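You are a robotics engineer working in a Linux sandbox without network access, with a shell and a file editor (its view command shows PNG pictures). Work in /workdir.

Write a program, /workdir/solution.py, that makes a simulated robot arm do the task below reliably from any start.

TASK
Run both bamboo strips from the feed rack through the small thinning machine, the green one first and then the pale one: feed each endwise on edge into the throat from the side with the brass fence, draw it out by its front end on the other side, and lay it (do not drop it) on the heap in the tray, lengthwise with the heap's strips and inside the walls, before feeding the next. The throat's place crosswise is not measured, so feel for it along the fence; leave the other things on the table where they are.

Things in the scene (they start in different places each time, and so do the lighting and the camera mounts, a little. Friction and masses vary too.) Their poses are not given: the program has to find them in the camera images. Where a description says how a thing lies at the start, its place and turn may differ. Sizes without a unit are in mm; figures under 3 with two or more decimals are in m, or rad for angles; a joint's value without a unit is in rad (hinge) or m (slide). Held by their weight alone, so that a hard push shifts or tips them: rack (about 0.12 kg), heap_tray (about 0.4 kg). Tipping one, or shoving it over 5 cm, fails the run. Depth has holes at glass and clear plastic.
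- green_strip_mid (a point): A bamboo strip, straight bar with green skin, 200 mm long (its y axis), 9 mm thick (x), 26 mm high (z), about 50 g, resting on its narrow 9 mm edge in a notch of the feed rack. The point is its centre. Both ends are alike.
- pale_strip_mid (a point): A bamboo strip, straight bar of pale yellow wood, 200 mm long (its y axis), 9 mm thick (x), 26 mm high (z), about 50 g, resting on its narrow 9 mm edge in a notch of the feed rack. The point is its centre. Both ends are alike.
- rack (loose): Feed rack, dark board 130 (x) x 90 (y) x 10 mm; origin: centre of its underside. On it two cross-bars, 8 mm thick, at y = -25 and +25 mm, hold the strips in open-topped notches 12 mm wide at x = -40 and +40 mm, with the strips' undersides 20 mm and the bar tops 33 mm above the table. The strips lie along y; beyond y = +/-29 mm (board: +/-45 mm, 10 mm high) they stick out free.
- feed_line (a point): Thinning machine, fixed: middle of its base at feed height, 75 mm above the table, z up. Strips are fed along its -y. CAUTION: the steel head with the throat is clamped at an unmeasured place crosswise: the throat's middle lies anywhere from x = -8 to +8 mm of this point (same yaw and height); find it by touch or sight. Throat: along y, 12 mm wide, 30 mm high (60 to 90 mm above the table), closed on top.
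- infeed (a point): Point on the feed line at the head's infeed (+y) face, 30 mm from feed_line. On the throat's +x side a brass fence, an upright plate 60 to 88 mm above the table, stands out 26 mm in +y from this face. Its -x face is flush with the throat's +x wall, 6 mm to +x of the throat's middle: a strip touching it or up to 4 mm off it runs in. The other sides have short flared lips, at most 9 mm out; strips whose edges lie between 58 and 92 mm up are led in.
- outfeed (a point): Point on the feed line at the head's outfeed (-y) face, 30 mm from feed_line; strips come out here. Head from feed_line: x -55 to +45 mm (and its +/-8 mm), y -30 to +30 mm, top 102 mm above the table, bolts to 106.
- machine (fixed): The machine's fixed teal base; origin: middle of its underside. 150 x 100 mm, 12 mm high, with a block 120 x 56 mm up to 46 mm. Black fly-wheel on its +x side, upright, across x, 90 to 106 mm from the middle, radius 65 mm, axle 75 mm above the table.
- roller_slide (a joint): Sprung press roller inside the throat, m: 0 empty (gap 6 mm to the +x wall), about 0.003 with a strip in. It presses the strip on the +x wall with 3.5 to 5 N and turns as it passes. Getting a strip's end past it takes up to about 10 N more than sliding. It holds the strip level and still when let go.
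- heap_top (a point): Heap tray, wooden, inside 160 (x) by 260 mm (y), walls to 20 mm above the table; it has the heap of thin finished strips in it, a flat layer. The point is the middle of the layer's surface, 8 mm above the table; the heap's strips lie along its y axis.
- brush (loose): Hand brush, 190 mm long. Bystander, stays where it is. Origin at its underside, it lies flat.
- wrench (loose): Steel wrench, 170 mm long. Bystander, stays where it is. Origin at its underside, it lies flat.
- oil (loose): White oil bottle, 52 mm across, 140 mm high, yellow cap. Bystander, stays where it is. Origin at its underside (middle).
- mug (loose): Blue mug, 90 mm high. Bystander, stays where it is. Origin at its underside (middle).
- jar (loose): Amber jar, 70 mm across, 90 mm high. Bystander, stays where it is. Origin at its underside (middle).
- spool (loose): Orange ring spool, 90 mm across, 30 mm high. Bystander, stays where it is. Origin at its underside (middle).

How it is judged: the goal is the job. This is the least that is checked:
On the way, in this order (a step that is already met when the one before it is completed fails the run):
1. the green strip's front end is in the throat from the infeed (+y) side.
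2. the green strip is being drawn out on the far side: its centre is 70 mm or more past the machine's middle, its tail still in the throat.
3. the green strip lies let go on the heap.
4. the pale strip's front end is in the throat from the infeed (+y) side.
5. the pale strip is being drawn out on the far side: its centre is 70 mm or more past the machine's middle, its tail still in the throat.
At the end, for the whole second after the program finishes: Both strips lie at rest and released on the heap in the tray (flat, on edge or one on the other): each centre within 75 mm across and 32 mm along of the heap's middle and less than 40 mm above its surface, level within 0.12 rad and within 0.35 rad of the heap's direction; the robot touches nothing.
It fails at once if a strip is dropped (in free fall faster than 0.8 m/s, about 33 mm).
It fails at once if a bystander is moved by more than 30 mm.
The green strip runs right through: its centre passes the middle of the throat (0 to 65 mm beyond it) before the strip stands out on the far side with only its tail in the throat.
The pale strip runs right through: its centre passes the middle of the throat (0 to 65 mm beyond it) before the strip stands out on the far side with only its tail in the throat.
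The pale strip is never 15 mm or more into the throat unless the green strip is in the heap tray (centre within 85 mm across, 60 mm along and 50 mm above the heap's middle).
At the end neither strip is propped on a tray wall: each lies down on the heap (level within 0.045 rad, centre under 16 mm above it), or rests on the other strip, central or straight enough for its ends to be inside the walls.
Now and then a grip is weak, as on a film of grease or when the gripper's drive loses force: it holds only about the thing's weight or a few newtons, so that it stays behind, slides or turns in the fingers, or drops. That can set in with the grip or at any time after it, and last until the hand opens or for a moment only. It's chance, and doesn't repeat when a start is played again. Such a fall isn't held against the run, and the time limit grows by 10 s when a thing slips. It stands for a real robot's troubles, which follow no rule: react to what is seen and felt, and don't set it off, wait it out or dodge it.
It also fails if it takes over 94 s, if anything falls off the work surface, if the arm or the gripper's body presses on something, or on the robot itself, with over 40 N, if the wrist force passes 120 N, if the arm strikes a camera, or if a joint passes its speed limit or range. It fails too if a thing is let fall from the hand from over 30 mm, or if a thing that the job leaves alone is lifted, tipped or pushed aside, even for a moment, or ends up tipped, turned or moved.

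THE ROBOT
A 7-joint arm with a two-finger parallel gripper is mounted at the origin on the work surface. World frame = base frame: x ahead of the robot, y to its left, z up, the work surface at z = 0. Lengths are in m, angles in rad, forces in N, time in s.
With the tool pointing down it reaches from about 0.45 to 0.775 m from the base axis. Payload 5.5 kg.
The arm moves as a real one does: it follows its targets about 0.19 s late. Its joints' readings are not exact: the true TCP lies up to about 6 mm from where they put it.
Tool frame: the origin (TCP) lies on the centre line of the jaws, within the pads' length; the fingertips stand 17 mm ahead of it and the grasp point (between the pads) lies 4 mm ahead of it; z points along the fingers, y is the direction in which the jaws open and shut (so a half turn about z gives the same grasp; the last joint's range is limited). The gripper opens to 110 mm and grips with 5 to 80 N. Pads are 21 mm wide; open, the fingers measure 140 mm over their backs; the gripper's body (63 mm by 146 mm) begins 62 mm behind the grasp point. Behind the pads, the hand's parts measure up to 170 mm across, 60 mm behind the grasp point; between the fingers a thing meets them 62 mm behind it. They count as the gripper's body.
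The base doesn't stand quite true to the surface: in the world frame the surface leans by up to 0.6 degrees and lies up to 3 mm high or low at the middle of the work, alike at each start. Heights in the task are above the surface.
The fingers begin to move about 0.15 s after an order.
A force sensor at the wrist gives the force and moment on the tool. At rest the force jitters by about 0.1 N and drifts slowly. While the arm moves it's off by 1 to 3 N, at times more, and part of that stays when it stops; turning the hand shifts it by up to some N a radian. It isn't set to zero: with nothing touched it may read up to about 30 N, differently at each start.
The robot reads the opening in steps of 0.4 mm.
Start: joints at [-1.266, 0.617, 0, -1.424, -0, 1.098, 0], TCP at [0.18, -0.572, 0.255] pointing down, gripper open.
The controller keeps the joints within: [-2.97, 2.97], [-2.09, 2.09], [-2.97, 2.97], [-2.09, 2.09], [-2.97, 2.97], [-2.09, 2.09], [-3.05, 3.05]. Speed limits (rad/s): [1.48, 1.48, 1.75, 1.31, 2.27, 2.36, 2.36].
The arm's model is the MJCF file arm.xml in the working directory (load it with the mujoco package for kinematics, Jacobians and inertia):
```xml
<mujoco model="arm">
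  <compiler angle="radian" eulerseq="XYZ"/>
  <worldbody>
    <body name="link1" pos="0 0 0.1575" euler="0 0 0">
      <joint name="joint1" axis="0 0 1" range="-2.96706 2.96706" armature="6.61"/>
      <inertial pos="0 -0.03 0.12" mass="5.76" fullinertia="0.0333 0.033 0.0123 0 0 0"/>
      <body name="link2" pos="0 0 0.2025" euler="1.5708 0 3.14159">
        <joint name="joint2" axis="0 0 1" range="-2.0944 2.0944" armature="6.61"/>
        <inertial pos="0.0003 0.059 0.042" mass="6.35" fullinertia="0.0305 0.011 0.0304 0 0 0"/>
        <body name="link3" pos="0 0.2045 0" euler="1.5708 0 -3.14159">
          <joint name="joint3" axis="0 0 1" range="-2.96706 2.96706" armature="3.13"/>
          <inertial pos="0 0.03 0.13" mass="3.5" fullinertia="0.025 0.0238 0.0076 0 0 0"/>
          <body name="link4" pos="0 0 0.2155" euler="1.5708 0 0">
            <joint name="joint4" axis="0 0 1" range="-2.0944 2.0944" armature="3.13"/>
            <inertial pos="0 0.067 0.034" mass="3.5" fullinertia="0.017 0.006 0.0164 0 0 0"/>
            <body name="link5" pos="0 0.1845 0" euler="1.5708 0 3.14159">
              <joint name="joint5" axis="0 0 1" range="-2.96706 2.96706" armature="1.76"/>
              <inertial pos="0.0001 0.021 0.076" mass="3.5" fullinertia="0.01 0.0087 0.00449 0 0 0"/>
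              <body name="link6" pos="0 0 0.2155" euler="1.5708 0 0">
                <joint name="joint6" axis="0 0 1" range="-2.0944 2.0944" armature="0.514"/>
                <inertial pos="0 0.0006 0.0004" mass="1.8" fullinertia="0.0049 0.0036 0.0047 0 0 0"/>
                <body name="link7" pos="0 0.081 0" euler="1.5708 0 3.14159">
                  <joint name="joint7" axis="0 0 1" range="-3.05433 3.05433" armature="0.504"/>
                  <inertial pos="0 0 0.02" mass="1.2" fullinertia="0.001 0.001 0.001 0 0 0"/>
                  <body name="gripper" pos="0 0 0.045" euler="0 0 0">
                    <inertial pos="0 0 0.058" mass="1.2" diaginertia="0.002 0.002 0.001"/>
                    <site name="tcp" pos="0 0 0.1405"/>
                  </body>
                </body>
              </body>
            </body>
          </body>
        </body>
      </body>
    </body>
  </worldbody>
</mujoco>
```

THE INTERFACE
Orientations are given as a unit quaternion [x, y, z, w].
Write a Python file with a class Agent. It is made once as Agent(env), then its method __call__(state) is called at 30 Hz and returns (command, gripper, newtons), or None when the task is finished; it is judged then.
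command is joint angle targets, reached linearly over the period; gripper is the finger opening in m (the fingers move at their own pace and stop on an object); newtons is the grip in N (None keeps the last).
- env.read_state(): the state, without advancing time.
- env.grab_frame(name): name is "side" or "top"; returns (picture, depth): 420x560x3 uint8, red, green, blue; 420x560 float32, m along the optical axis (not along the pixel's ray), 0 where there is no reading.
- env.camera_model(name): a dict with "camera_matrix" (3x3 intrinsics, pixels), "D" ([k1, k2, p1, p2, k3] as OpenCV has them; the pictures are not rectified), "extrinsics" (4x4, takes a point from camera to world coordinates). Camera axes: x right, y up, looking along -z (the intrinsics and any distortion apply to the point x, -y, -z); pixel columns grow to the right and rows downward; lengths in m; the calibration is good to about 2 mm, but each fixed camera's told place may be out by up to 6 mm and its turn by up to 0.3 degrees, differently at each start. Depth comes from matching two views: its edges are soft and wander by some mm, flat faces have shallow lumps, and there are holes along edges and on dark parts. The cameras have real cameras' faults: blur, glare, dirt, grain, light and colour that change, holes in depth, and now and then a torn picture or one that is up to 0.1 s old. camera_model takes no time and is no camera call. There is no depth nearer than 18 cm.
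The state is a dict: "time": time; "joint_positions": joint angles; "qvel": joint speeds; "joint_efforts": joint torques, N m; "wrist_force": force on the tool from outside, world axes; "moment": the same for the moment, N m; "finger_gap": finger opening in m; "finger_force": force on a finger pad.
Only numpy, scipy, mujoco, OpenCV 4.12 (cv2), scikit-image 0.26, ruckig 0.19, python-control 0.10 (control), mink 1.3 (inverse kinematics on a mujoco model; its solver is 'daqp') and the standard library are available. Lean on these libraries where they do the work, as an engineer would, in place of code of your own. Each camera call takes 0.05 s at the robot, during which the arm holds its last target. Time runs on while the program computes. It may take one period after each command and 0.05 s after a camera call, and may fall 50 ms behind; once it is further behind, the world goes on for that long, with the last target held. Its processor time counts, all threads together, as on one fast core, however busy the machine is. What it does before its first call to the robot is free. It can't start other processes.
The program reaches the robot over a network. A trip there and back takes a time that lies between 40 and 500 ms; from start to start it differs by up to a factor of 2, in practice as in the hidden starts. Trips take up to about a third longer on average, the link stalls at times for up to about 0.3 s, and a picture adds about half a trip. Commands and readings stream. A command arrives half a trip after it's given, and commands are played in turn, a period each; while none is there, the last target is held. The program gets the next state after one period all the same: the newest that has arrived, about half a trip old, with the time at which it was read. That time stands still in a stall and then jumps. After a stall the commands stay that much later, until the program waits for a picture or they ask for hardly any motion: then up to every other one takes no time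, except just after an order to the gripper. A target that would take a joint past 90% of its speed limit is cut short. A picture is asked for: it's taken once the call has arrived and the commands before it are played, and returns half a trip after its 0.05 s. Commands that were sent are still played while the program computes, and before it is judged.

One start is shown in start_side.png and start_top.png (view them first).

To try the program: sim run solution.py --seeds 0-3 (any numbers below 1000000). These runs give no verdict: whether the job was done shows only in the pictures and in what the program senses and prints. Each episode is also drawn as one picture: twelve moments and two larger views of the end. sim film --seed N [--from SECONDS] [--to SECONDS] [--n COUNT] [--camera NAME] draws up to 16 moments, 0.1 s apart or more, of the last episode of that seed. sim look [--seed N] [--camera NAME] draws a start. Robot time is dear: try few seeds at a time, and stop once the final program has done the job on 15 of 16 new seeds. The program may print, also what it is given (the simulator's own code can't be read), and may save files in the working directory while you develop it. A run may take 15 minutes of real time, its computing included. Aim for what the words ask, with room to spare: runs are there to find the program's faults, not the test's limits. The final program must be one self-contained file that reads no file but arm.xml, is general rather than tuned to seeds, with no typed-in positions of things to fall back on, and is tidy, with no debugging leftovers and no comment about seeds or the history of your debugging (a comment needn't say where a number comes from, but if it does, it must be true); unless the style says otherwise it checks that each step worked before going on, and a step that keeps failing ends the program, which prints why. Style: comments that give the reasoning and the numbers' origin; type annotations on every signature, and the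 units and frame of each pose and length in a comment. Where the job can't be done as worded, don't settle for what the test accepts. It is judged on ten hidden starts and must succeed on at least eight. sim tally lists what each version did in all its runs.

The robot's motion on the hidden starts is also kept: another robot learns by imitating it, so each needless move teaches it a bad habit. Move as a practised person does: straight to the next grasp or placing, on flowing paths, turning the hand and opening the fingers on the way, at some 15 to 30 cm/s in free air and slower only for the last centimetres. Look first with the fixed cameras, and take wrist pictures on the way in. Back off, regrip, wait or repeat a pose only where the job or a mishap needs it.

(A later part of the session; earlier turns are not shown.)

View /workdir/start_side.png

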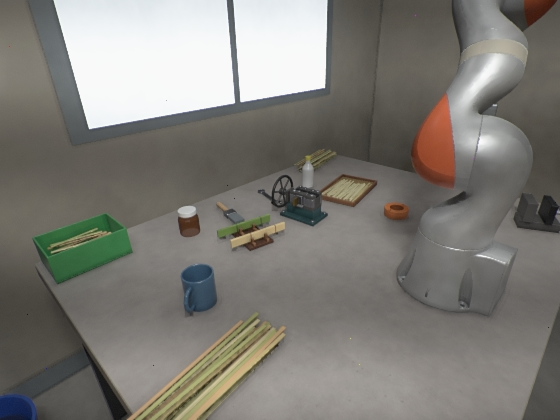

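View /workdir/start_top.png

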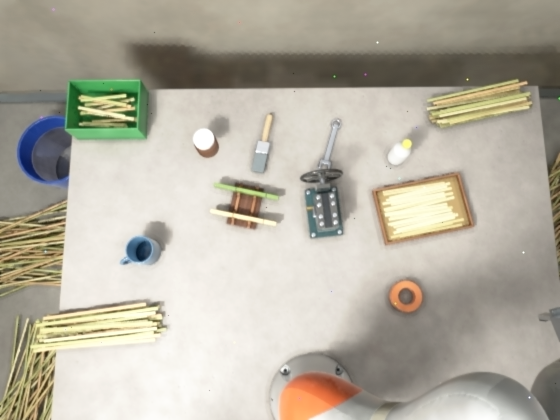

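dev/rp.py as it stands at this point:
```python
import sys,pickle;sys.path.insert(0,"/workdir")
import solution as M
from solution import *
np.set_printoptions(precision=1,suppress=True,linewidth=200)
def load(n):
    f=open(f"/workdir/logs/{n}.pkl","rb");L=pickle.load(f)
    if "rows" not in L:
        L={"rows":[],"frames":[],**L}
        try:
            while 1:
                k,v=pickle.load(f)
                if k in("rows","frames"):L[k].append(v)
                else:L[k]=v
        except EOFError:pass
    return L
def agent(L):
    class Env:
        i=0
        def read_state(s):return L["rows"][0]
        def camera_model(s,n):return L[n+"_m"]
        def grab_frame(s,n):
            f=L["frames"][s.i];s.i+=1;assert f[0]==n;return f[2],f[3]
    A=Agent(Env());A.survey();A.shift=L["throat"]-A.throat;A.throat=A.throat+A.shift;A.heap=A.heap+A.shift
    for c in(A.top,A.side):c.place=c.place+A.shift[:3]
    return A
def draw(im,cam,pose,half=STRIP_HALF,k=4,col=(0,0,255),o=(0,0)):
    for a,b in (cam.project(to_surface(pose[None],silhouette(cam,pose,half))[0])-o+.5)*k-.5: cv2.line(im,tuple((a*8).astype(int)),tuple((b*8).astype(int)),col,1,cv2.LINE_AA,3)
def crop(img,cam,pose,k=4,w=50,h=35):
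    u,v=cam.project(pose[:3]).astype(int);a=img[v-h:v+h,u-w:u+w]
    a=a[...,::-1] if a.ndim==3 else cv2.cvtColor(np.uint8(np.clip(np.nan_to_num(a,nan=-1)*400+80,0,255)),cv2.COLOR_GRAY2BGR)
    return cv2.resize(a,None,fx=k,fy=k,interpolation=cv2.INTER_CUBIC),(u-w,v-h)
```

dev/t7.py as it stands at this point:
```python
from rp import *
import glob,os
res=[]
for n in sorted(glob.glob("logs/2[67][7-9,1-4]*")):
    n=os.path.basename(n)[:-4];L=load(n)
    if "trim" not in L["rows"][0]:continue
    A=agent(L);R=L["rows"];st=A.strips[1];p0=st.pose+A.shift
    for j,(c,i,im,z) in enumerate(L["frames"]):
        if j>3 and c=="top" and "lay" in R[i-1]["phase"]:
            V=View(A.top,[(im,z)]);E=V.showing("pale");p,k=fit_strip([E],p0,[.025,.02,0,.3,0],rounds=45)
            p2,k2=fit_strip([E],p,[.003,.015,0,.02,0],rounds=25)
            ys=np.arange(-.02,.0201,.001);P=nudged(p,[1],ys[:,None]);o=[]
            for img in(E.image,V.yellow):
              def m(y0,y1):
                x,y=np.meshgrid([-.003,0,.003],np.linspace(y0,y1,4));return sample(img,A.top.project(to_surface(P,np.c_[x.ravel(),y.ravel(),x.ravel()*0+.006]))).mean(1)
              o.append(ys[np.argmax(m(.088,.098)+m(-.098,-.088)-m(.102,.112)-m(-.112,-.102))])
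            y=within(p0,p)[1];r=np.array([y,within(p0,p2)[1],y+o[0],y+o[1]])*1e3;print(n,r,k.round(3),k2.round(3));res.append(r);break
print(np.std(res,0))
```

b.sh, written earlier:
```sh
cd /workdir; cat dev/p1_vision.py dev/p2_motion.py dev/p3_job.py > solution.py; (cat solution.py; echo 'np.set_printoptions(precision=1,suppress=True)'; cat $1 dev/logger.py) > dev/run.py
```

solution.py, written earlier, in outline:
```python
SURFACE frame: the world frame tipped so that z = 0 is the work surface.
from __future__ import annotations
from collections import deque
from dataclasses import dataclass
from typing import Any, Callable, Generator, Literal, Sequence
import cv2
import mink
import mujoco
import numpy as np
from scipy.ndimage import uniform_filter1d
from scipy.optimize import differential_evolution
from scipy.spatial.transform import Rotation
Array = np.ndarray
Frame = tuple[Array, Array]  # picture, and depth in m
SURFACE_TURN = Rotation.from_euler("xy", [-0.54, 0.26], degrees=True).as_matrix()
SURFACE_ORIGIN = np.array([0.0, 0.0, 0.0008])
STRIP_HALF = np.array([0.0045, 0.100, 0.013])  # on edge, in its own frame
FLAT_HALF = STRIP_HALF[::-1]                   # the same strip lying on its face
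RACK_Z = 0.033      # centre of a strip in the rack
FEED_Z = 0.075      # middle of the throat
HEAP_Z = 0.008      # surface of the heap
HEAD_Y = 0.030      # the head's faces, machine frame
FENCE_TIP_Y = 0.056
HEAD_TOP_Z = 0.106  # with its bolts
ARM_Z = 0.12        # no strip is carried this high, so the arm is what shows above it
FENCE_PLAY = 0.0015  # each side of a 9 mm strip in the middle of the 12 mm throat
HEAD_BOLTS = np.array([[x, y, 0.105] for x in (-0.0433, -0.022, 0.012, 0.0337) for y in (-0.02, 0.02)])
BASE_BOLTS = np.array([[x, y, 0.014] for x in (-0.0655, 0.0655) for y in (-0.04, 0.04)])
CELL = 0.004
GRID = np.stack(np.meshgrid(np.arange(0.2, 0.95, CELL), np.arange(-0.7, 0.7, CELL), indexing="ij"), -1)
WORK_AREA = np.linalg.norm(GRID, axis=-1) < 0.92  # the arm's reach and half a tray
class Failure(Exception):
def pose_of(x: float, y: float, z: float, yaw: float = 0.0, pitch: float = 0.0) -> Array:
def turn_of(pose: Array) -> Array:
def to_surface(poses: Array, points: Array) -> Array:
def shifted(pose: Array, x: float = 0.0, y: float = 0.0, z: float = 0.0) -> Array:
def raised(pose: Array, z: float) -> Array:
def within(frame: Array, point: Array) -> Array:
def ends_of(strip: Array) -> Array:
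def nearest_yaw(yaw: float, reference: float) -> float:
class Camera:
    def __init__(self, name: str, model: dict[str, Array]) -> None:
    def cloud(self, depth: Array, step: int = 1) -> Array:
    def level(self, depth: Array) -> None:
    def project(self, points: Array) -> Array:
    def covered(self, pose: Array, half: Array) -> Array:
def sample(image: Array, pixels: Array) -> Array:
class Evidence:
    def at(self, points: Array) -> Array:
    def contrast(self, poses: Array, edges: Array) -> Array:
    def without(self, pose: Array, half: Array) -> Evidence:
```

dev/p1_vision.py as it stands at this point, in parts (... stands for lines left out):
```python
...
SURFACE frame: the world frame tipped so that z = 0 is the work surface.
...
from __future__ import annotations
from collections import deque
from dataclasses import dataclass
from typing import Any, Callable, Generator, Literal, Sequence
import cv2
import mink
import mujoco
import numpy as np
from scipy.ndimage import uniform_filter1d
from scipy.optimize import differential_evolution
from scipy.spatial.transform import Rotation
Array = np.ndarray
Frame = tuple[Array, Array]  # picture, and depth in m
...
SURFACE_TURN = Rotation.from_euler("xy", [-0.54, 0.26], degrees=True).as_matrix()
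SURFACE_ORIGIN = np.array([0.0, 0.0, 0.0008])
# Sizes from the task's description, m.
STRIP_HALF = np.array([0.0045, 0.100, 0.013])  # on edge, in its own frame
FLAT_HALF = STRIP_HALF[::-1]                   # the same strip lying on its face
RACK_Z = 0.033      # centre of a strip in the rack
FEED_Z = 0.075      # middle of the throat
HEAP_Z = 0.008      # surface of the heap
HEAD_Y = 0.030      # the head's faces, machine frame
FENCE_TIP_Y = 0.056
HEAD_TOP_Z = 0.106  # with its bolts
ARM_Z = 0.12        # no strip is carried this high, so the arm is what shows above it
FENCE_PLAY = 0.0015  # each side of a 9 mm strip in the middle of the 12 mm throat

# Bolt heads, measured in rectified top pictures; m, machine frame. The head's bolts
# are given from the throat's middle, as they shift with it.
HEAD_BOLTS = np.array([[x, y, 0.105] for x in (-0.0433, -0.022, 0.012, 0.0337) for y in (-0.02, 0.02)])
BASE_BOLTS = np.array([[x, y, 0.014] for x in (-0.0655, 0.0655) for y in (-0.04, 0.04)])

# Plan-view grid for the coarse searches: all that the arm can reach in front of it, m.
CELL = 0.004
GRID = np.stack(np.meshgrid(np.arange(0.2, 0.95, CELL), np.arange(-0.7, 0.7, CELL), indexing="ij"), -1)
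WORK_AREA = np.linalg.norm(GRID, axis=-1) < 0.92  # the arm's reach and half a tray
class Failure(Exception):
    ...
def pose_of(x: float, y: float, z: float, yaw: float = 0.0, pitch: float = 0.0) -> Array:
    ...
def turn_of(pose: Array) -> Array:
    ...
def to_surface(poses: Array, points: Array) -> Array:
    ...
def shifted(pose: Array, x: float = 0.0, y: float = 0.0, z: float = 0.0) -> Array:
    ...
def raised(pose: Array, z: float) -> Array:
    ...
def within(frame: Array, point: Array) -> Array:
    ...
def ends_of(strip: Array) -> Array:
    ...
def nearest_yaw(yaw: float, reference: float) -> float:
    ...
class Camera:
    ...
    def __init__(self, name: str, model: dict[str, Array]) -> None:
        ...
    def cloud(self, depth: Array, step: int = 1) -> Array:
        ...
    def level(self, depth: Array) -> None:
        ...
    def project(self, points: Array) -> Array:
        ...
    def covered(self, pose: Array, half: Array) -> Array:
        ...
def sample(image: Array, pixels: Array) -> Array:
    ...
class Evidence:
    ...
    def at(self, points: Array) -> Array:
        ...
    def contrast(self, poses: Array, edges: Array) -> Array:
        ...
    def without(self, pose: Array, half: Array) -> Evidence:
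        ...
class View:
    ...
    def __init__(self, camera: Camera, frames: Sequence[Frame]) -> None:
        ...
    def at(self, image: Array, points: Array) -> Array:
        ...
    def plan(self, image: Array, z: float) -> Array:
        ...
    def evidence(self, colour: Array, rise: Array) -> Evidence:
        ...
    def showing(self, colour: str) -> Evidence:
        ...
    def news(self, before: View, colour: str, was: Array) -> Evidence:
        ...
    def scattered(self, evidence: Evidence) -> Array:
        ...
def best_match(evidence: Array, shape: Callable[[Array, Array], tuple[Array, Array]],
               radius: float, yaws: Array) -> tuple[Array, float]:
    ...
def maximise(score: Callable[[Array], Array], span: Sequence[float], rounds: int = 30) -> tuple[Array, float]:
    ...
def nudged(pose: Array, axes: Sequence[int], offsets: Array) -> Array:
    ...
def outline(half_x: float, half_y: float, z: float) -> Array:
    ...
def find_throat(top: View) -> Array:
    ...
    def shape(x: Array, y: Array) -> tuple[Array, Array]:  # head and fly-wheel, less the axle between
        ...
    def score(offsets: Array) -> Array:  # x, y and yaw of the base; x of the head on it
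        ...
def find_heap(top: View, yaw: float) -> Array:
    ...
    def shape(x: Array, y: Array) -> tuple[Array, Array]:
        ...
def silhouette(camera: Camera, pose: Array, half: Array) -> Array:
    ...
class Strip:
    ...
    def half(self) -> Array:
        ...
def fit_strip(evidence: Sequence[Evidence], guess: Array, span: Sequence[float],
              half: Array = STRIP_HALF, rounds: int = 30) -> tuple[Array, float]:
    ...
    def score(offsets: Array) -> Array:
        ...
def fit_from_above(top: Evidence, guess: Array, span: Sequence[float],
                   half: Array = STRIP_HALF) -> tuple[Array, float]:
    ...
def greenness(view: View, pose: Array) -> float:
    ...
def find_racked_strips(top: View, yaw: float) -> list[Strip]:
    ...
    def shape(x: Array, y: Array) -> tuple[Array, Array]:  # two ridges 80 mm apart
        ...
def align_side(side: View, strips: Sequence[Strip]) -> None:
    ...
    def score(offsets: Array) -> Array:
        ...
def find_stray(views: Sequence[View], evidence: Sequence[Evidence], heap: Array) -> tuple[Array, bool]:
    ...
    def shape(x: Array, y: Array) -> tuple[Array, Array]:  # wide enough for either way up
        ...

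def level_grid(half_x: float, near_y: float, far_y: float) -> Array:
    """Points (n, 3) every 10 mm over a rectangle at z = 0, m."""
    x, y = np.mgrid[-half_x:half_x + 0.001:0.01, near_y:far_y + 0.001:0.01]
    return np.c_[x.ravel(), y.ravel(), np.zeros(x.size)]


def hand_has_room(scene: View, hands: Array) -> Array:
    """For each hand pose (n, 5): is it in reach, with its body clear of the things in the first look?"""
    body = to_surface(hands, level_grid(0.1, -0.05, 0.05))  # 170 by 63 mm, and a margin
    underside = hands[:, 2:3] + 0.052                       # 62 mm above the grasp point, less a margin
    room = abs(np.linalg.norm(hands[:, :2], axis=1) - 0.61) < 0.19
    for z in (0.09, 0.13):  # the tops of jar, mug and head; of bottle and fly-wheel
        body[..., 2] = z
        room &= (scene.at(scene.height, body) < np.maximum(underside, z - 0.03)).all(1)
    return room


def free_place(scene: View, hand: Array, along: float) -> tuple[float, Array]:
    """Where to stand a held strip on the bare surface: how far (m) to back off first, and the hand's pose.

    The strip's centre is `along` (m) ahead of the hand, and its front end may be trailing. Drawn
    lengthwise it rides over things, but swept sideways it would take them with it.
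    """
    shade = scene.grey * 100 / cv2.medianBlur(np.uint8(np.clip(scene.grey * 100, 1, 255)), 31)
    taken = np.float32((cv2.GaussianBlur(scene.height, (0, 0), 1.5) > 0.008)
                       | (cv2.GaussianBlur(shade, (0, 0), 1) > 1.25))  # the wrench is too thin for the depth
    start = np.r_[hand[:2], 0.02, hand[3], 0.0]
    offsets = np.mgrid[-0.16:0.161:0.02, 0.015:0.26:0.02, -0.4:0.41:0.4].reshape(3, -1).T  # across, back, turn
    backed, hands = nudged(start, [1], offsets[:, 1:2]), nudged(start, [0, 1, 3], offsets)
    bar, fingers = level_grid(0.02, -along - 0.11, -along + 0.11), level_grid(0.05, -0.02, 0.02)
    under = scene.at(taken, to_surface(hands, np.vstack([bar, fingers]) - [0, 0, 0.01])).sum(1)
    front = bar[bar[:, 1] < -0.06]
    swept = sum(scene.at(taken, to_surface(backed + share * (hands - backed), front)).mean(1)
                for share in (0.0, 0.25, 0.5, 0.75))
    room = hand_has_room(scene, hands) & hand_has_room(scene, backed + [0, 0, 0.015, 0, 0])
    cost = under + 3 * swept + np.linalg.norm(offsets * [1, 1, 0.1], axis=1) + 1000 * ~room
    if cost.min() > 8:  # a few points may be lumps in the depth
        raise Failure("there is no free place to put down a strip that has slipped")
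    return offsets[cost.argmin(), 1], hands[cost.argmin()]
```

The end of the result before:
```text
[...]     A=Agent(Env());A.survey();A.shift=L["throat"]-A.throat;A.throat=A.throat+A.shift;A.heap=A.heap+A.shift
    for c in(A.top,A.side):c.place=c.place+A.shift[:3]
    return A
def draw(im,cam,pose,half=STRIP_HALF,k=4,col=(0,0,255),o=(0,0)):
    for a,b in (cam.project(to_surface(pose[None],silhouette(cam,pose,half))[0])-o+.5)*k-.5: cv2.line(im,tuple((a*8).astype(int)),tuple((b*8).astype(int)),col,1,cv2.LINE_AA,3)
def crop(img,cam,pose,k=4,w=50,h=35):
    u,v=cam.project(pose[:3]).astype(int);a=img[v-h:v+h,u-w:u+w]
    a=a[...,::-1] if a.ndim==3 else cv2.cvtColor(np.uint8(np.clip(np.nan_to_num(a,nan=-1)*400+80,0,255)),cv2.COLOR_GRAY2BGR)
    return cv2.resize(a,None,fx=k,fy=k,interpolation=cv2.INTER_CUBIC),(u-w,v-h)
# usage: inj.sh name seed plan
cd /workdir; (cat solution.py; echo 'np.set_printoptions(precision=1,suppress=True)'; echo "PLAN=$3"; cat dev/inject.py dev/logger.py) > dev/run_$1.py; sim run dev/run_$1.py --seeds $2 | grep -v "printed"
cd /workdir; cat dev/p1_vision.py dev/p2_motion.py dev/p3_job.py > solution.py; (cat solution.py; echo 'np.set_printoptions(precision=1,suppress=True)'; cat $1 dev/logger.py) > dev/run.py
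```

```bash
cd /workdir && sed -n 249,278p dev/p1_vision.py; ls -t logs | head -30; cat > dev/t7.py <<'E'
from rp import *
import sys
ims=[]
for n in sys.argv[1:]:
    L=load(n);A=agent(L)
    pic=L["frames"][0][2][...,::-1]
    h=cv2.applyColorMap(np.uint8(np.clip(A.scene.height/0.14,0,1)*255),cv2.COLORMAP_JET)
    h[A.scene.depth==0]//=3
    ps=L["frames"][3][2][...,::-1]
    hs=cv2.applyColorMap(np.uint8(np.clip(A.side_scene.height/0.14,0,1)*255),cv2.COLORMAP_JET)
    hs[A.side_scene.depth==0]//=3
    ims.append(np.vstack([np.hstack([pic,h]),np.hstack([ps,hs])]))
cv2.imwrite("/workdir/pics/a.png",cv2.resize(np.vstack(ims),None,fx=1.5,fy=1.5))
E
python dev/t7.py 28071_22734
```

View /workdir/pics/a.png

```text
    def scattered(self, evidence: Evidence) -> Array:
        """The evidence on GRID, each pixel put where its depth says it is."""
        arm = cv2.dilate(np.uint8(self.height > ARM_Z), np.ones((7, 7))) > 0  # with its blurred rim
        cells = ((self.camera.cloud(self.depth)[..., :2] - GRID[0, 0]) / CELL).round().astype(int)
        used = (self.depth > 0) & ~arm & (evidence.image > 0) & ((cells >= 0) & (cells < GRID.shape[:2])).all(-1)
        plan = np.zeros(GRID.shape[:2], np.float32)
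        np.maximum.at(plan, tuple(cells[used].T), np.minimum(evidence.image[used], 0.25))
        return plan


# ---------------------------------------------------------------- finding things

def best_match(evidence: Array, shape: Callable[[Array, Array], tuple[Array, Array]],
               radius: float, yaws: Array) -> tuple[Array, float]:
    """Where on GRID a shape stands out most from its surround: its pose (z = 0) and that margin.

    shape(x, y) gives the masks of both for points (m) in the thing's frame, out to radius.
    """
    cells = int(radius / CELL)
    u, v = np.mgrid[-cells:cells + 1, -cells:cells + 1] * CELL
    pose, best = np.zeros(5), -np.inf
    for yaw in yaws:
        body, surround = shape(np.cos(yaw) * u + np.sin(yaw) * v, np.cos(yaw) * v - np.sin(yaw) * u)
        kernel = (body / body.sum() - surround / surround.sum()).astype(np.float32)
        response = cv2.filter2D(evidence, -1, kernel, borderType=cv2.BORDER_CONSTANT)
        _, score, _, (column, row) = cv2.minMaxLoc(response)
        if score > best:
            pose, best = pose_of(*GRID[row, column], 0.0, yaw), score
    return pose, best

28071_22737.pkl
28071_22734.pkl
27998_20439.pkl
27998_20442.pkl
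27873_16741.pkl
27873_16742.pkl
27756_14050.pkl
27756_14053.pkl
27599_11975.pkl
27599_11972.pkl
27394_8267.pkl
27394_8262.pkl
27394_8268.pkl
27302_6936.pkl
27186_5686.pkl
26900_30854.pkl
26891_30312.pkl
26889_30225.pkl
26889_30226.pkl
26842_28151.pkl
26842_28149.pkl
26842_28150.pkl
26842_28154.pkl
26754_23815.pkl
26754_23817.pkl
26754_23812.pkl
26754_23813.pkl
26317_16265.pkl
26317_16262.pkl
26317_16263.pkl
```

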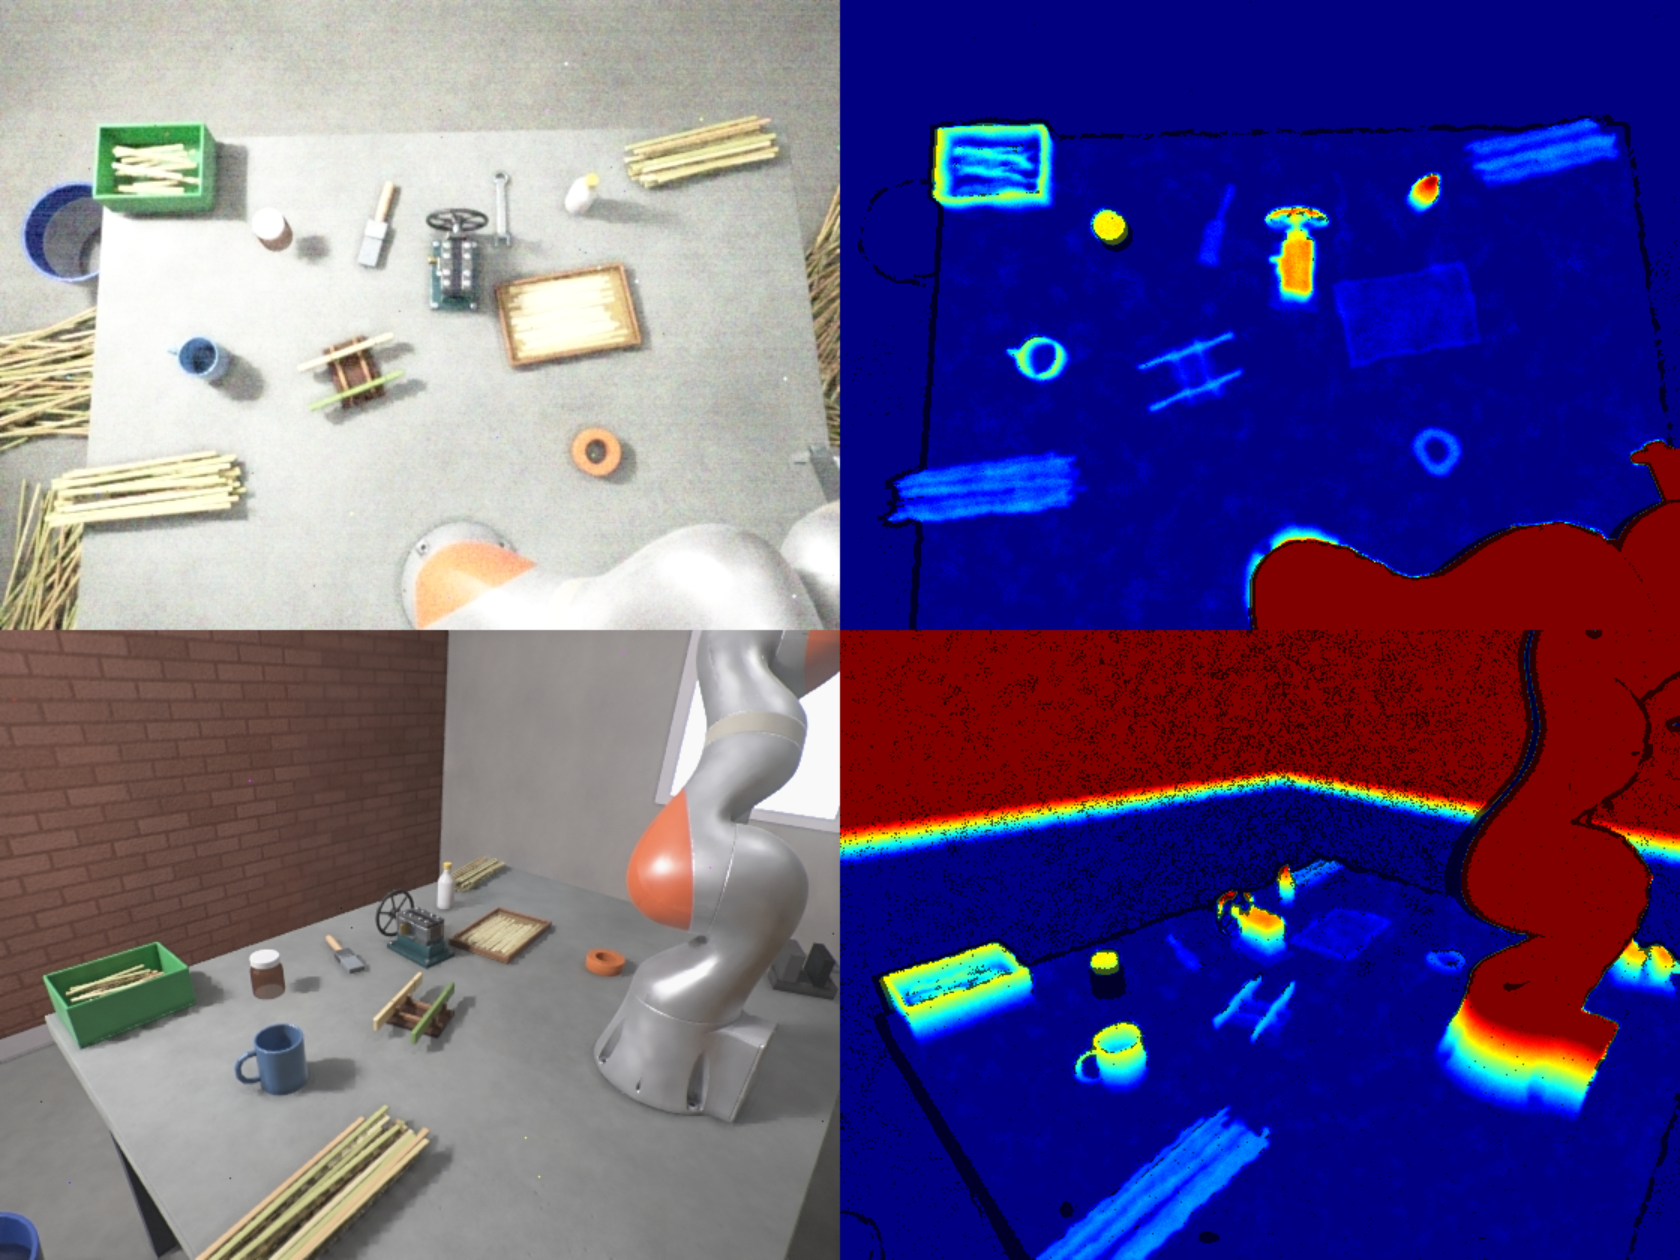

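```bash
cd /workdir && python - <<'E'
import re
p='dev/p1_vision.py';s=open(p).read()
a=s.index("def hand_has_room");b=s.index("def free_place")
s=s[:a]+'''def hand_has_room(scene: View, hands: Array) -> Array:
    """For each hand pose (n, 5): is it in reach, with its body clear of the things in the first look?"""
    body = to_surface(hands, level_grid(0.11, -0.06, 0.06))  # 170 by 63 mm, and 25 mm or more round it
    underside = hands[:, 2] + 0.052                          # 62 mm above the grasp point, less a margin
    room = abs(np.linalg.norm(hands[:, :2], axis=1) - 0.61) < 0.19
    # Thin tops read low in the depth, the mug's rim by 35 mm. So what reads higher than the rack
    # counts as tall as mug, jar and head, and what reads higher than those as bottle and fly-wheel.
    for reads, z, top in ((0.048, 0.09, HEAD_TOP_Z), (0.11, 0.13, 0.14)):
        body[..., 2] = z
        room &= (underside > top) | (scene.at(scene.height, body) < reads).all(1)
    return room


'''+s[b:]
open(p,'w').write(s)
E
sh dev/b.sh; cat > dev/t8.py <<'E'
from rp import *
import sys,glob,os
L=load("28071_22734");A=agent(L)
k=Kinematics(L["rows"][0]["joint_positions"])
h=k.pose(L["rows"][-1]["joint_positions"]);print(h*1e3,hand_has_room(A.scene,np.array([h,raised(h,.02)])))
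ims=[];seen=set()
for f in sorted(glob.glob("/workdir/logs/*.pkl"),key=os.path.getmtime)[::-1][:45]:
    try:L=load(os.path.basename(f)[:-4]);A=agent(L)
    except Exception as e:continue
    key=tuple((A.heap[:2]*50).round())
    if key in seen:continue
    seen.add(key)
    im=np.ascontiguousarray(L["frames"][0][2][...,::-1])
    out=[]
    for s in A.strips:
        g=shifted(s.pose,y=GRIP_ALONG,z=GRIP_ABOVE);out.append(bool(hand_has_room(A.scene,g[None])[0]))
    for hand in (raised(shifted(A.strips[0].pose,y=GRIP_ALONG),.082)*.5+.5*A.feeding(.085),A.feeding(FEEL_Y),raised(shifted(A.strips[1].pose,y=GRIP_ALONG),.082)*.5+.5*A.feeding(.085)):
        try:
            b,h=free_place(A.scene,hand,GRIP_ALONG);draw(im,A.top,shifted(h,y=-.065,z=-.007),k=1);draw(im,A.top,shifted(h,z=.07),np.array([.085,.032,.001]),k=1,col=(255,0,0))
        except Failure:out.append("none")
    print(f,out)
    ims.append(im[70:370,40:440])
ims=ims[:12]
while len(ims)%4:ims.append(ims[0]*0)
cv2.imwrite("/workdir/pics/a.png",np.vstack([np.hstack(ims[i:i+4]) for i in range(0,len(ims),4)]))
E
python dev/t8.py
```

View /workdir/pics/a.png

```text
[347.4 504.9  27.4 654.6   0.1] [False False]
/workdir/logs/28071_22737.pkl [True, True]
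/workdir/logs/28071_22734.pkl [True, True]
/workdir/logs/27998_20442.pkl [True, True]
/workdir/logs/27756_14050.pkl [False, True]
/workdir/logs/27394_8267.pkl [False, True]
/workdir/logs/27394_8262.pkl [True, True]
/workdir/logs/27394_8268.pkl [True, True]
/workdir/logs/27186_5686.pkl [True, False, 'none']
/workdir/logs/26900_30854.pkl [True, True]
/workdir/logs/26891_30312.pkl [False, True]
/workdir/logs/26754_23815.pkl [False, False]
/workdir/logs/26754_23817.pkl [True, True]
/workdir/logs/26754_23812.pkl [False, False]
/workdir/logs/25144_13042.pkl [False, False]
```

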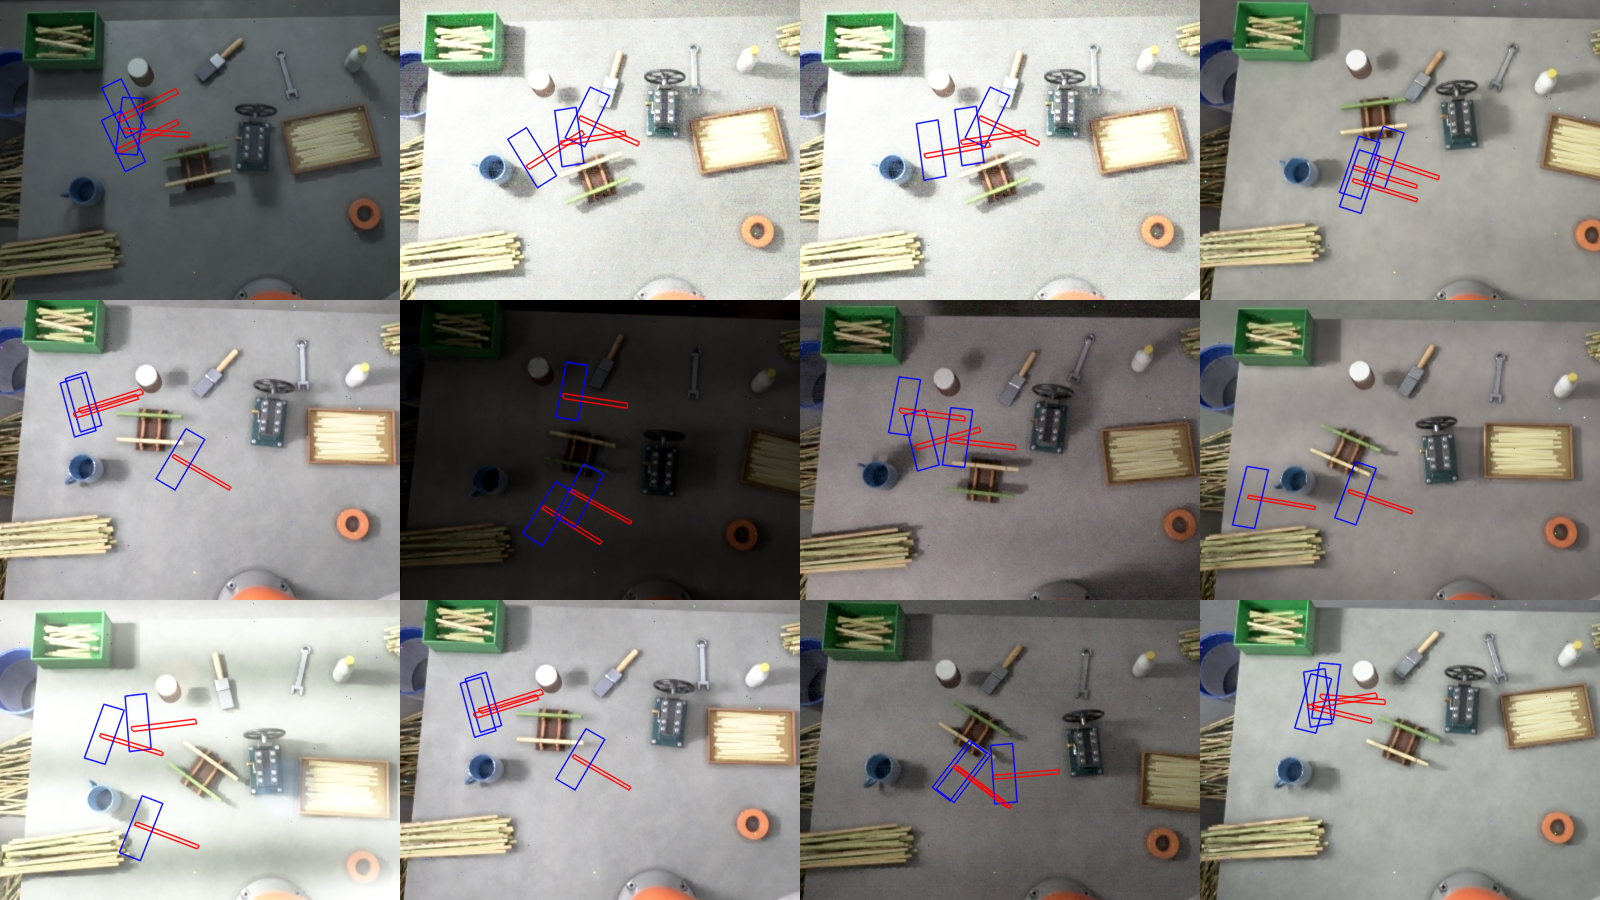

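```bash
cd /workdir && cat > dev/t9.py <<'E'
from rp import *
for n in "28071_22734 27756_14050 27394_8267 27186_5686 26891_30312 26754_23815 26754_23812 25144_13042 26900_30854 27394_8262".split():
    L=load(n);A=agent(L);o=[]
    for s in A.strips:
        g=shifted(s.pose,y=GRIP_ALONG,z=GRIP_ABOVE)
        G=level_grid(.11,-.06,.06);b=to_surface(g[None],G);b[...,2]=.09
        r=A.scene.at(A.scene.height,b)[0]
        sp=to_surface(s.pose[None],level_grid(.01,-.1,.1)+[0,0,.013])
        o+=[r.max()*1e3,*(G[r.argmax()][:2]*1e3),np.linalg.norm(g[:2])*1e3,A.scene.at(A.scene.height,sp).max()*1e3]
    print(n,np.array(o))
E
python dev/t9.py
```

```text
28071_22734 [ 38.7  70.  -50.  452.   38.4  38.3 -10.  -40.  529.5  42.9]
27756_14050 [ 94.1 110.  -60.  722.1  40.9  40.8  70.  -60.  650.6  39.9]
27394_8267 [ 91.  110.  -40.  707.8  41.2  40.5 -10.  -40.  639.8  39.1]
27186_5686 [  35.1  -80.   -60.   701.5   38.1   72.8 -110.    50.   660.5   37.5]
26891_30312 [ 91.3 110.  -40.  707.8  44.6  38.9 -10.  -40.  639.8  39.6]
26754_23815 [ 87.8  50.   60.  698.7  36.9  79.4 110.   60.  657.6  38. ]
26754_23812 [ 85.7 -40.   60.  715.   38.8  85.3  30.   60.  683.5  35.3]
25144_13042 [ 63.3 -40.   60.  716.3  38.1  74.9  40.   60.  684.8  39.9]
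26900_30854 [ 36.5   0.  -50.  525.   37.5  36.7 -80.  -50.  555.1  35.2]
27394_8262 [ 42.   70.  -50.  557.2  36.3  42.5 -10.  -50.  617.8  37.3]
```

```bash
cd /workdir && python - <<'E'
p='dev/p1_vision.py';s=open(p).read()
s=s.replace('''    # Thin tops read low in the depth, the mug's rim by 35 mm. So what reads higher than the rack
    # counts as tall as mug, jar and head, and what reads higher than those as bottle and fly-wheel.
    for reads, z, top in ((0.048, 0.09, HEAD_TOP_Z), (0.11, 0.13, 0.14)):
        body[..., 2] = z
        room &= (underside > top) | (scene.at(scene.height, body) < reads).all(1)
    return room
''','''    # Thin tops read low in the depth, so what reads higher than one kind of thing counts as the
    # next taller: mug and jar, then the head, then bottle and fly-wheel.
    for reads, top in ((OVER_RACK_Z, 0.09), (0.098, HEAD_TOP_Z), (0.115, 0.14)):
        body[..., 2] = top
        room &= (underside > top) | (scene.at(scene.height, body) < reads).all(1)
    return room
''')
s=s.replace('''FENCE_TIP_Y = 0.056
''','')
s=s.replace('''FENCE_PLAY = 0.0015  #''','''FENCE_PLAY = 0.0015  #''')
s=s.replace('''ARM_Z = 0.12        # no strip is carried this high, so the arm is what shows above it
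''','')
s=s.replace('''
# Bolt heads,''','''
# Heights in the top camera's depth, m.
OVER_RACK_Z = 0.048  # the racked strips read up to 45 mm, the mug's thin rim from about 55 mm
ARM_Z = 0.12         # no strip is carried this high, so the arm is what shows above it

# Bolt heads,''')
s=s.replace('''    room = hand_has_room(scene, hands) & hand_has_room(scene, backed + [0, 0, 0.015, 0, 0])
''','''    room = hand_has_room(scene, hands)
    tail = level_grid(0.04, -0.02, 0.06) + [0, 0, 0.07]  # round fingers and tail, level with the mug's rim
    for share in (0.25, 0.5, 0.75, 1.0):
        for on_the_way in (start + share * (backed - start), backed + share * (hands - backed)):
            room &= (scene.at(scene.height, to_surface(on_the_way, tail)) < OVER_RACK_Z).all(1)
''')
open(p,'w').write(s)
E
sh dev/b.sh; python dev/t8.py; cat > dev/t9.py <<'E'
from rp import *
import time
for n in "28071_22737 28071_22734 27756_14050 27394_8267 27186_5686 26754_23815 26754_23812 26754_23817 25144_13042 26900_30854 27394_8262 27394_8268".split():
    L=load(n);A=agent(L);o=[]
    P=A.top.cloud(A.scene.depth)[(A.scene.height>.055)&(A.scene.height<.15)&(A.scene.depth>0)]
    P=P[np.linalg.norm(P[:,:2]-A.throat[:2],axis=1)>.15]
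    for s in A.strips:
        g=raised(shifted(s.pose,y=GRIP_ALONG),.082)
        path=timed_path(g,A.way_in(g))
        d=[]
        for h in path:
            q=within(h,P)[:,:2]
            d.append(min(np.hypot(q[:,0],np.maximum(abs(q[:,1]+.065)-.1,0)).min()-.0045,np.hypot(np.maximum(abs(q[:,0])-.02,0),np.maximum(abs(q[:,1])-.012,0)).min()))
        o+=[d[0]*1e3,min(d)*1e3]
    t=time.process_time();free_place(A.scene,A.feeding(FEEL_Y),.065)
    print(n,np.array(o),time.process_time()-t)
E
python dev/t9.py
```

View /workdir/pics/a.png

```text
[347.4 504.9  27.4 654.6   0.1] [False False]
/workdir/logs/28071_22737.pkl [True, True]
/workdir/logs/28071_22734.pkl [True, True]
/workdir/logs/27998_20442.pkl [True, True]
/workdir/logs/27756_14050.pkl [True, True]
/workdir/logs/27394_8267.pkl [True, True]
/workdir/logs/27394_8262.pkl [True, True]
/workdir/logs/27394_8268.pkl [True, True]
/workdir/logs/27186_5686.pkl [True, True]
/workdir/logs/26900_30854.pkl [True, True]
/workdir/logs/26891_30312.pkl [True, True]
/workdir/logs/26754_23815.pkl [True, True]
/workdir/logs/26754_23817.pkl [True, True, 'none']
/workdir/logs/26754_23812.pkl [True, True]
/workdir/logs/25144_13042.pkl [True, True]
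28071_22737 [194.  194.  186.7 186.7] 0.06647726699999978
28071_22734 [190.5  99.6 145.8  99. ] 0.06894409900000031
27756_14050 [ 79.7  79.7 120.3 120.3] 0.07030393100000021
27394_8267 [69.2 55.6 87.3 87.3] 0.06821528900000029
27186_5686 [126.5  97.3  46.9  46.9] 0.06821338900000029
26754_23815 [ 46.7  46.7 113.8 113.8] 0.0671683380000001
26754_23812 [42.2 42.2 37.5 37.5] 0.07739661000000009
Traceback (most recent call last):
  File "/workdir/dev/t9.py", line 15, in <module>
    t=time.process_time();free_place(A.scene,A.feeding(FEEL_Y),.065)
                          ~~~~~~~~~~^^^^^^^^^^^^^^^^^^^^^^^^^^^^^^^^
  File "/workdir/solution.py", line 513, in free_place
    raise Failure("there is no free place to put down a strip that has slipped")
solution.Failure: there is no free place to put down a strip that has slipped
```

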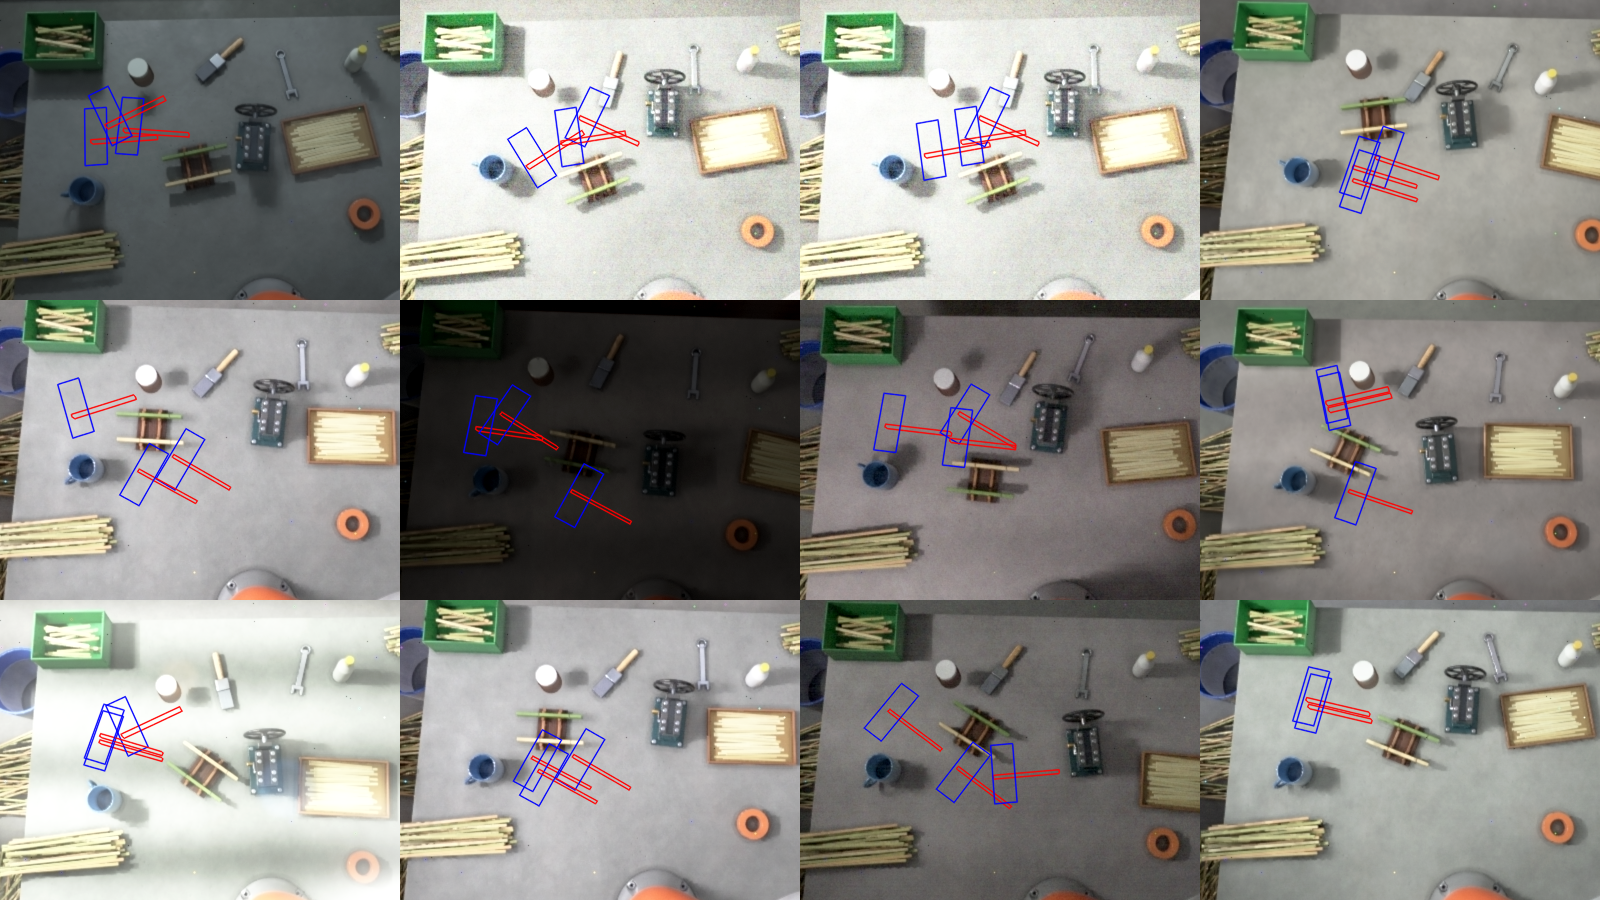

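```bash
cd /workdir && sed -i 's/tail = level_grid(0.04, -0.02, 0.06)/tail = level_grid(0.03, -0.02, 0.05)/' dev/p1_vision.py && sh dev/b.sh && python dev/t9.py; cat > dev/t10.py <<'E'
from rp import *
import solution as M,glob,os
bm=M.best_match
def spy(e,s,r,y):
    p,m=bm(e,s,r,y);R.setdefault(r,[]).append(m);return p,m
R={};M.best_match=spy
for f in sorted(glob.glob("/workdir/logs/*.pkl"),key=os.path.getmtime)[::-1][:45]:
    try:L=load(os.path.basename(f)[:-4]);A=agent(L)
    except Exception as e:continue
for r in R:print(r,min(R[r]),np.median(R[r]))
E
python dev/t10.py; cat dev/logger.py dev/inject.py; grep -n "print" solution.py; awk 'length>120{print FILENAME":"FNR": "length}' dev/p[123]_[vmj]*.py
```

```text
28071_22737 [194.  194.  186.7 186.7] 0.06553958500000023
28071_22734 [190.5  99.6 145.8  99. ] 0.06640700700000002
27756_14050 [ 79.7  79.7 120.3 120.3] 0.06492658499999981
27394_8267 [69.2 55.6 87.3 87.3] 0.0664872669999994
27186_5686 [126.5  97.3  46.9  46.9] 0.06532089400000007
26754_23815 [ 46.7  46.7 113.8 113.8] 0.06401324400000075
26754_23812 [42.2 42.2 37.5 37.5] 0.06456519400000005
0.165 0.806911826133728 0.84013432264328
0.2 1.141917109489441 1.6261752247810364
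0.125 1.0057038068771362 1.3559514284133911

import pickle as _pk, os as _os, time as _tm, traceback as _tb
_Base=Agent
class _Env:
    def __init__(s,env,put): s.e=env;s.put=put;s.n=0
    def read_state(s): return s.e.read_state()
    def camera_model(s,n): m=s.e.camera_model(n);s.put(n+"_m",m);return m
    def grab_frame(s,n):
        f=s.e.grab_frame(n);s.put("frames",(n,s.n,f[0],f[1]));return f
class Agent(_Base):
    def __init__(s,env):
        s._id=f"{int(_tm.time())%100000}_{_os.getpid()}";print("LOG",s._id);s._f=open(f"/workdir/logs/{s._id}.pkl","wb");_pk.dump({},s._f)
        s._e=_Env(env,s._put);super().__init__(s._e);s._th=None;s._ff=0;s._weak=0
    def _put(s,k,v): _pk.dump((k,v),s._f);s._f.flush()
    def __call__(s,st):
        s._t=st["time"]
        try: r=super().__call__(st)
        except Exception: print(_tb.format_exc());r=None
        g=s.job;n=[]
        while g is not None and hasattr(g,"gi_code"): n.append(g.gi_code.co_name);g=g.gi_yieldfrom
        s._ph="/".join(n[2:])
        if s._ff>.6*s.grip and st["finger_force"]<.6*s.grip and s.opening==0 and s.grip>20: print("  [force dip %.1f N at %.1f in %s]"%(st["finger_force"],st["time"],s._ph))
        s._ff=st["finger_force"]
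        s._put("rows",dict(st,target=s.target.copy(),hand=s.hand.copy(),opening=s.opening,phase=s._ph,trim=s.trim.copy()));s._e.n+=1
        if getattr(s,"throat",None) is not s._th: s._th=s.throat;s._put("throat",s._th)
        return r

_Plain=Agent
class Agent(_Plain):
    """plan: list of (colour, phase substring, delay s, duration s)"""
    def __init__(s,env):
        super().__init__(env);s._plan=[list(p) for p in PLAN];s._on=None;s._since=None;s._gap=0
    def __call__(s,st):
        if s._on is not None and s._hide: st=dict(st,finger_force=50.)
        r=super().__call__(st)
        if r is None: return r
        g=s.job;n=[]
        while g is not None and hasattr(g,"gi_code"): n.append(g.gi_code.co_name);g=g.gi_yieldfrom
        ph="/".join(n);col="pale" if s.strips[0].laid else "green";t=st["time"]
        if s._on is None and s._plan and s._plan[0][0]==col and (s._plan[0][1] in ph or s._since is not None):
            s._since=s._since or t
            if (t-s._since>=s._plan[0][2] if isinstance(s._plan[0][2],float) else s.front_y(s.held())*1e3<s._plan[0][2]): p=s._plan.pop(0);s._on=t+p[3];s._since=None;s._o=p[4];s._hide=len(p)>5;print("  [inject",p,"at %.1f]"%t)
        if s._on is not None:
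            if t>s._on or s.opening>0.012: s._on=None;print("  [inject ends %.1f]"%t)
            else:
                # a gap order just under the thickness; closes fully once the strip is gone
                return r[0],s._o,5.0
        s._gap=0
        return r
455:    print("margin", margin)
662:            print(f"Stopped: {failure}.")
855:                if len(moments) == 5: print("lift", np.array(moments) * 1e3)
913:        print("fence", error * 1e3)
932:            print("aim", within(self.held(), seen) * 1e3, "pitch %.1f high %.1f share %.2f" % (np.degrees(seen[4]), high * 1e3, share))
960:            print("push stopped", self.front_y(self.held()) * 1e3, self.loose())
973:        print("pushed", within(self.held(), seen) * 1e3, np.degrees(seen[4]), share)
1060:        print("laid", within(place, strip.pose) * 1e3, contrast)
1071:                print("rack", within(strip.racked, strip.pose) * 1e3, np.degrees(strip.pose - strip.racked)[3:4], contrast / self.full["top", strip.colour])
1084:        print("stray", within(self.throat, pose) * 1e3, np.degrees(pose[3:]), strip.flat)
1107:            print("at hand", within(guess, seen) * 1e3, np.degrees(seen[4]), share)
1127:                print(f"The {strip.colour} strip: {mishap}.")
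1139:        print("Both strips lie on the heap.")
dev/p3_job.py:143: 126
dev/p3_job.py:306: 123
dev/p3_job.py:334: 135
dev/p3_job.py:473: 156
Traceback (most recent call last):
  File "/workdir/dev/t9.py", line 15, in <module>
    t=time.process_time();free_place(A.scene,A.feeding(FEEL_Y),.065)
                          ~~~~~~~~~~^^^^^^^^^^^^^^^^^^^^^^^^^^^^^^^^
  File "/workdir/solution.py", line 513, in free_place
    raise Failure("there is no free place to put down a strip that has slipped")
solution.Failure: there is no free place to put down a strip that has slipped
```

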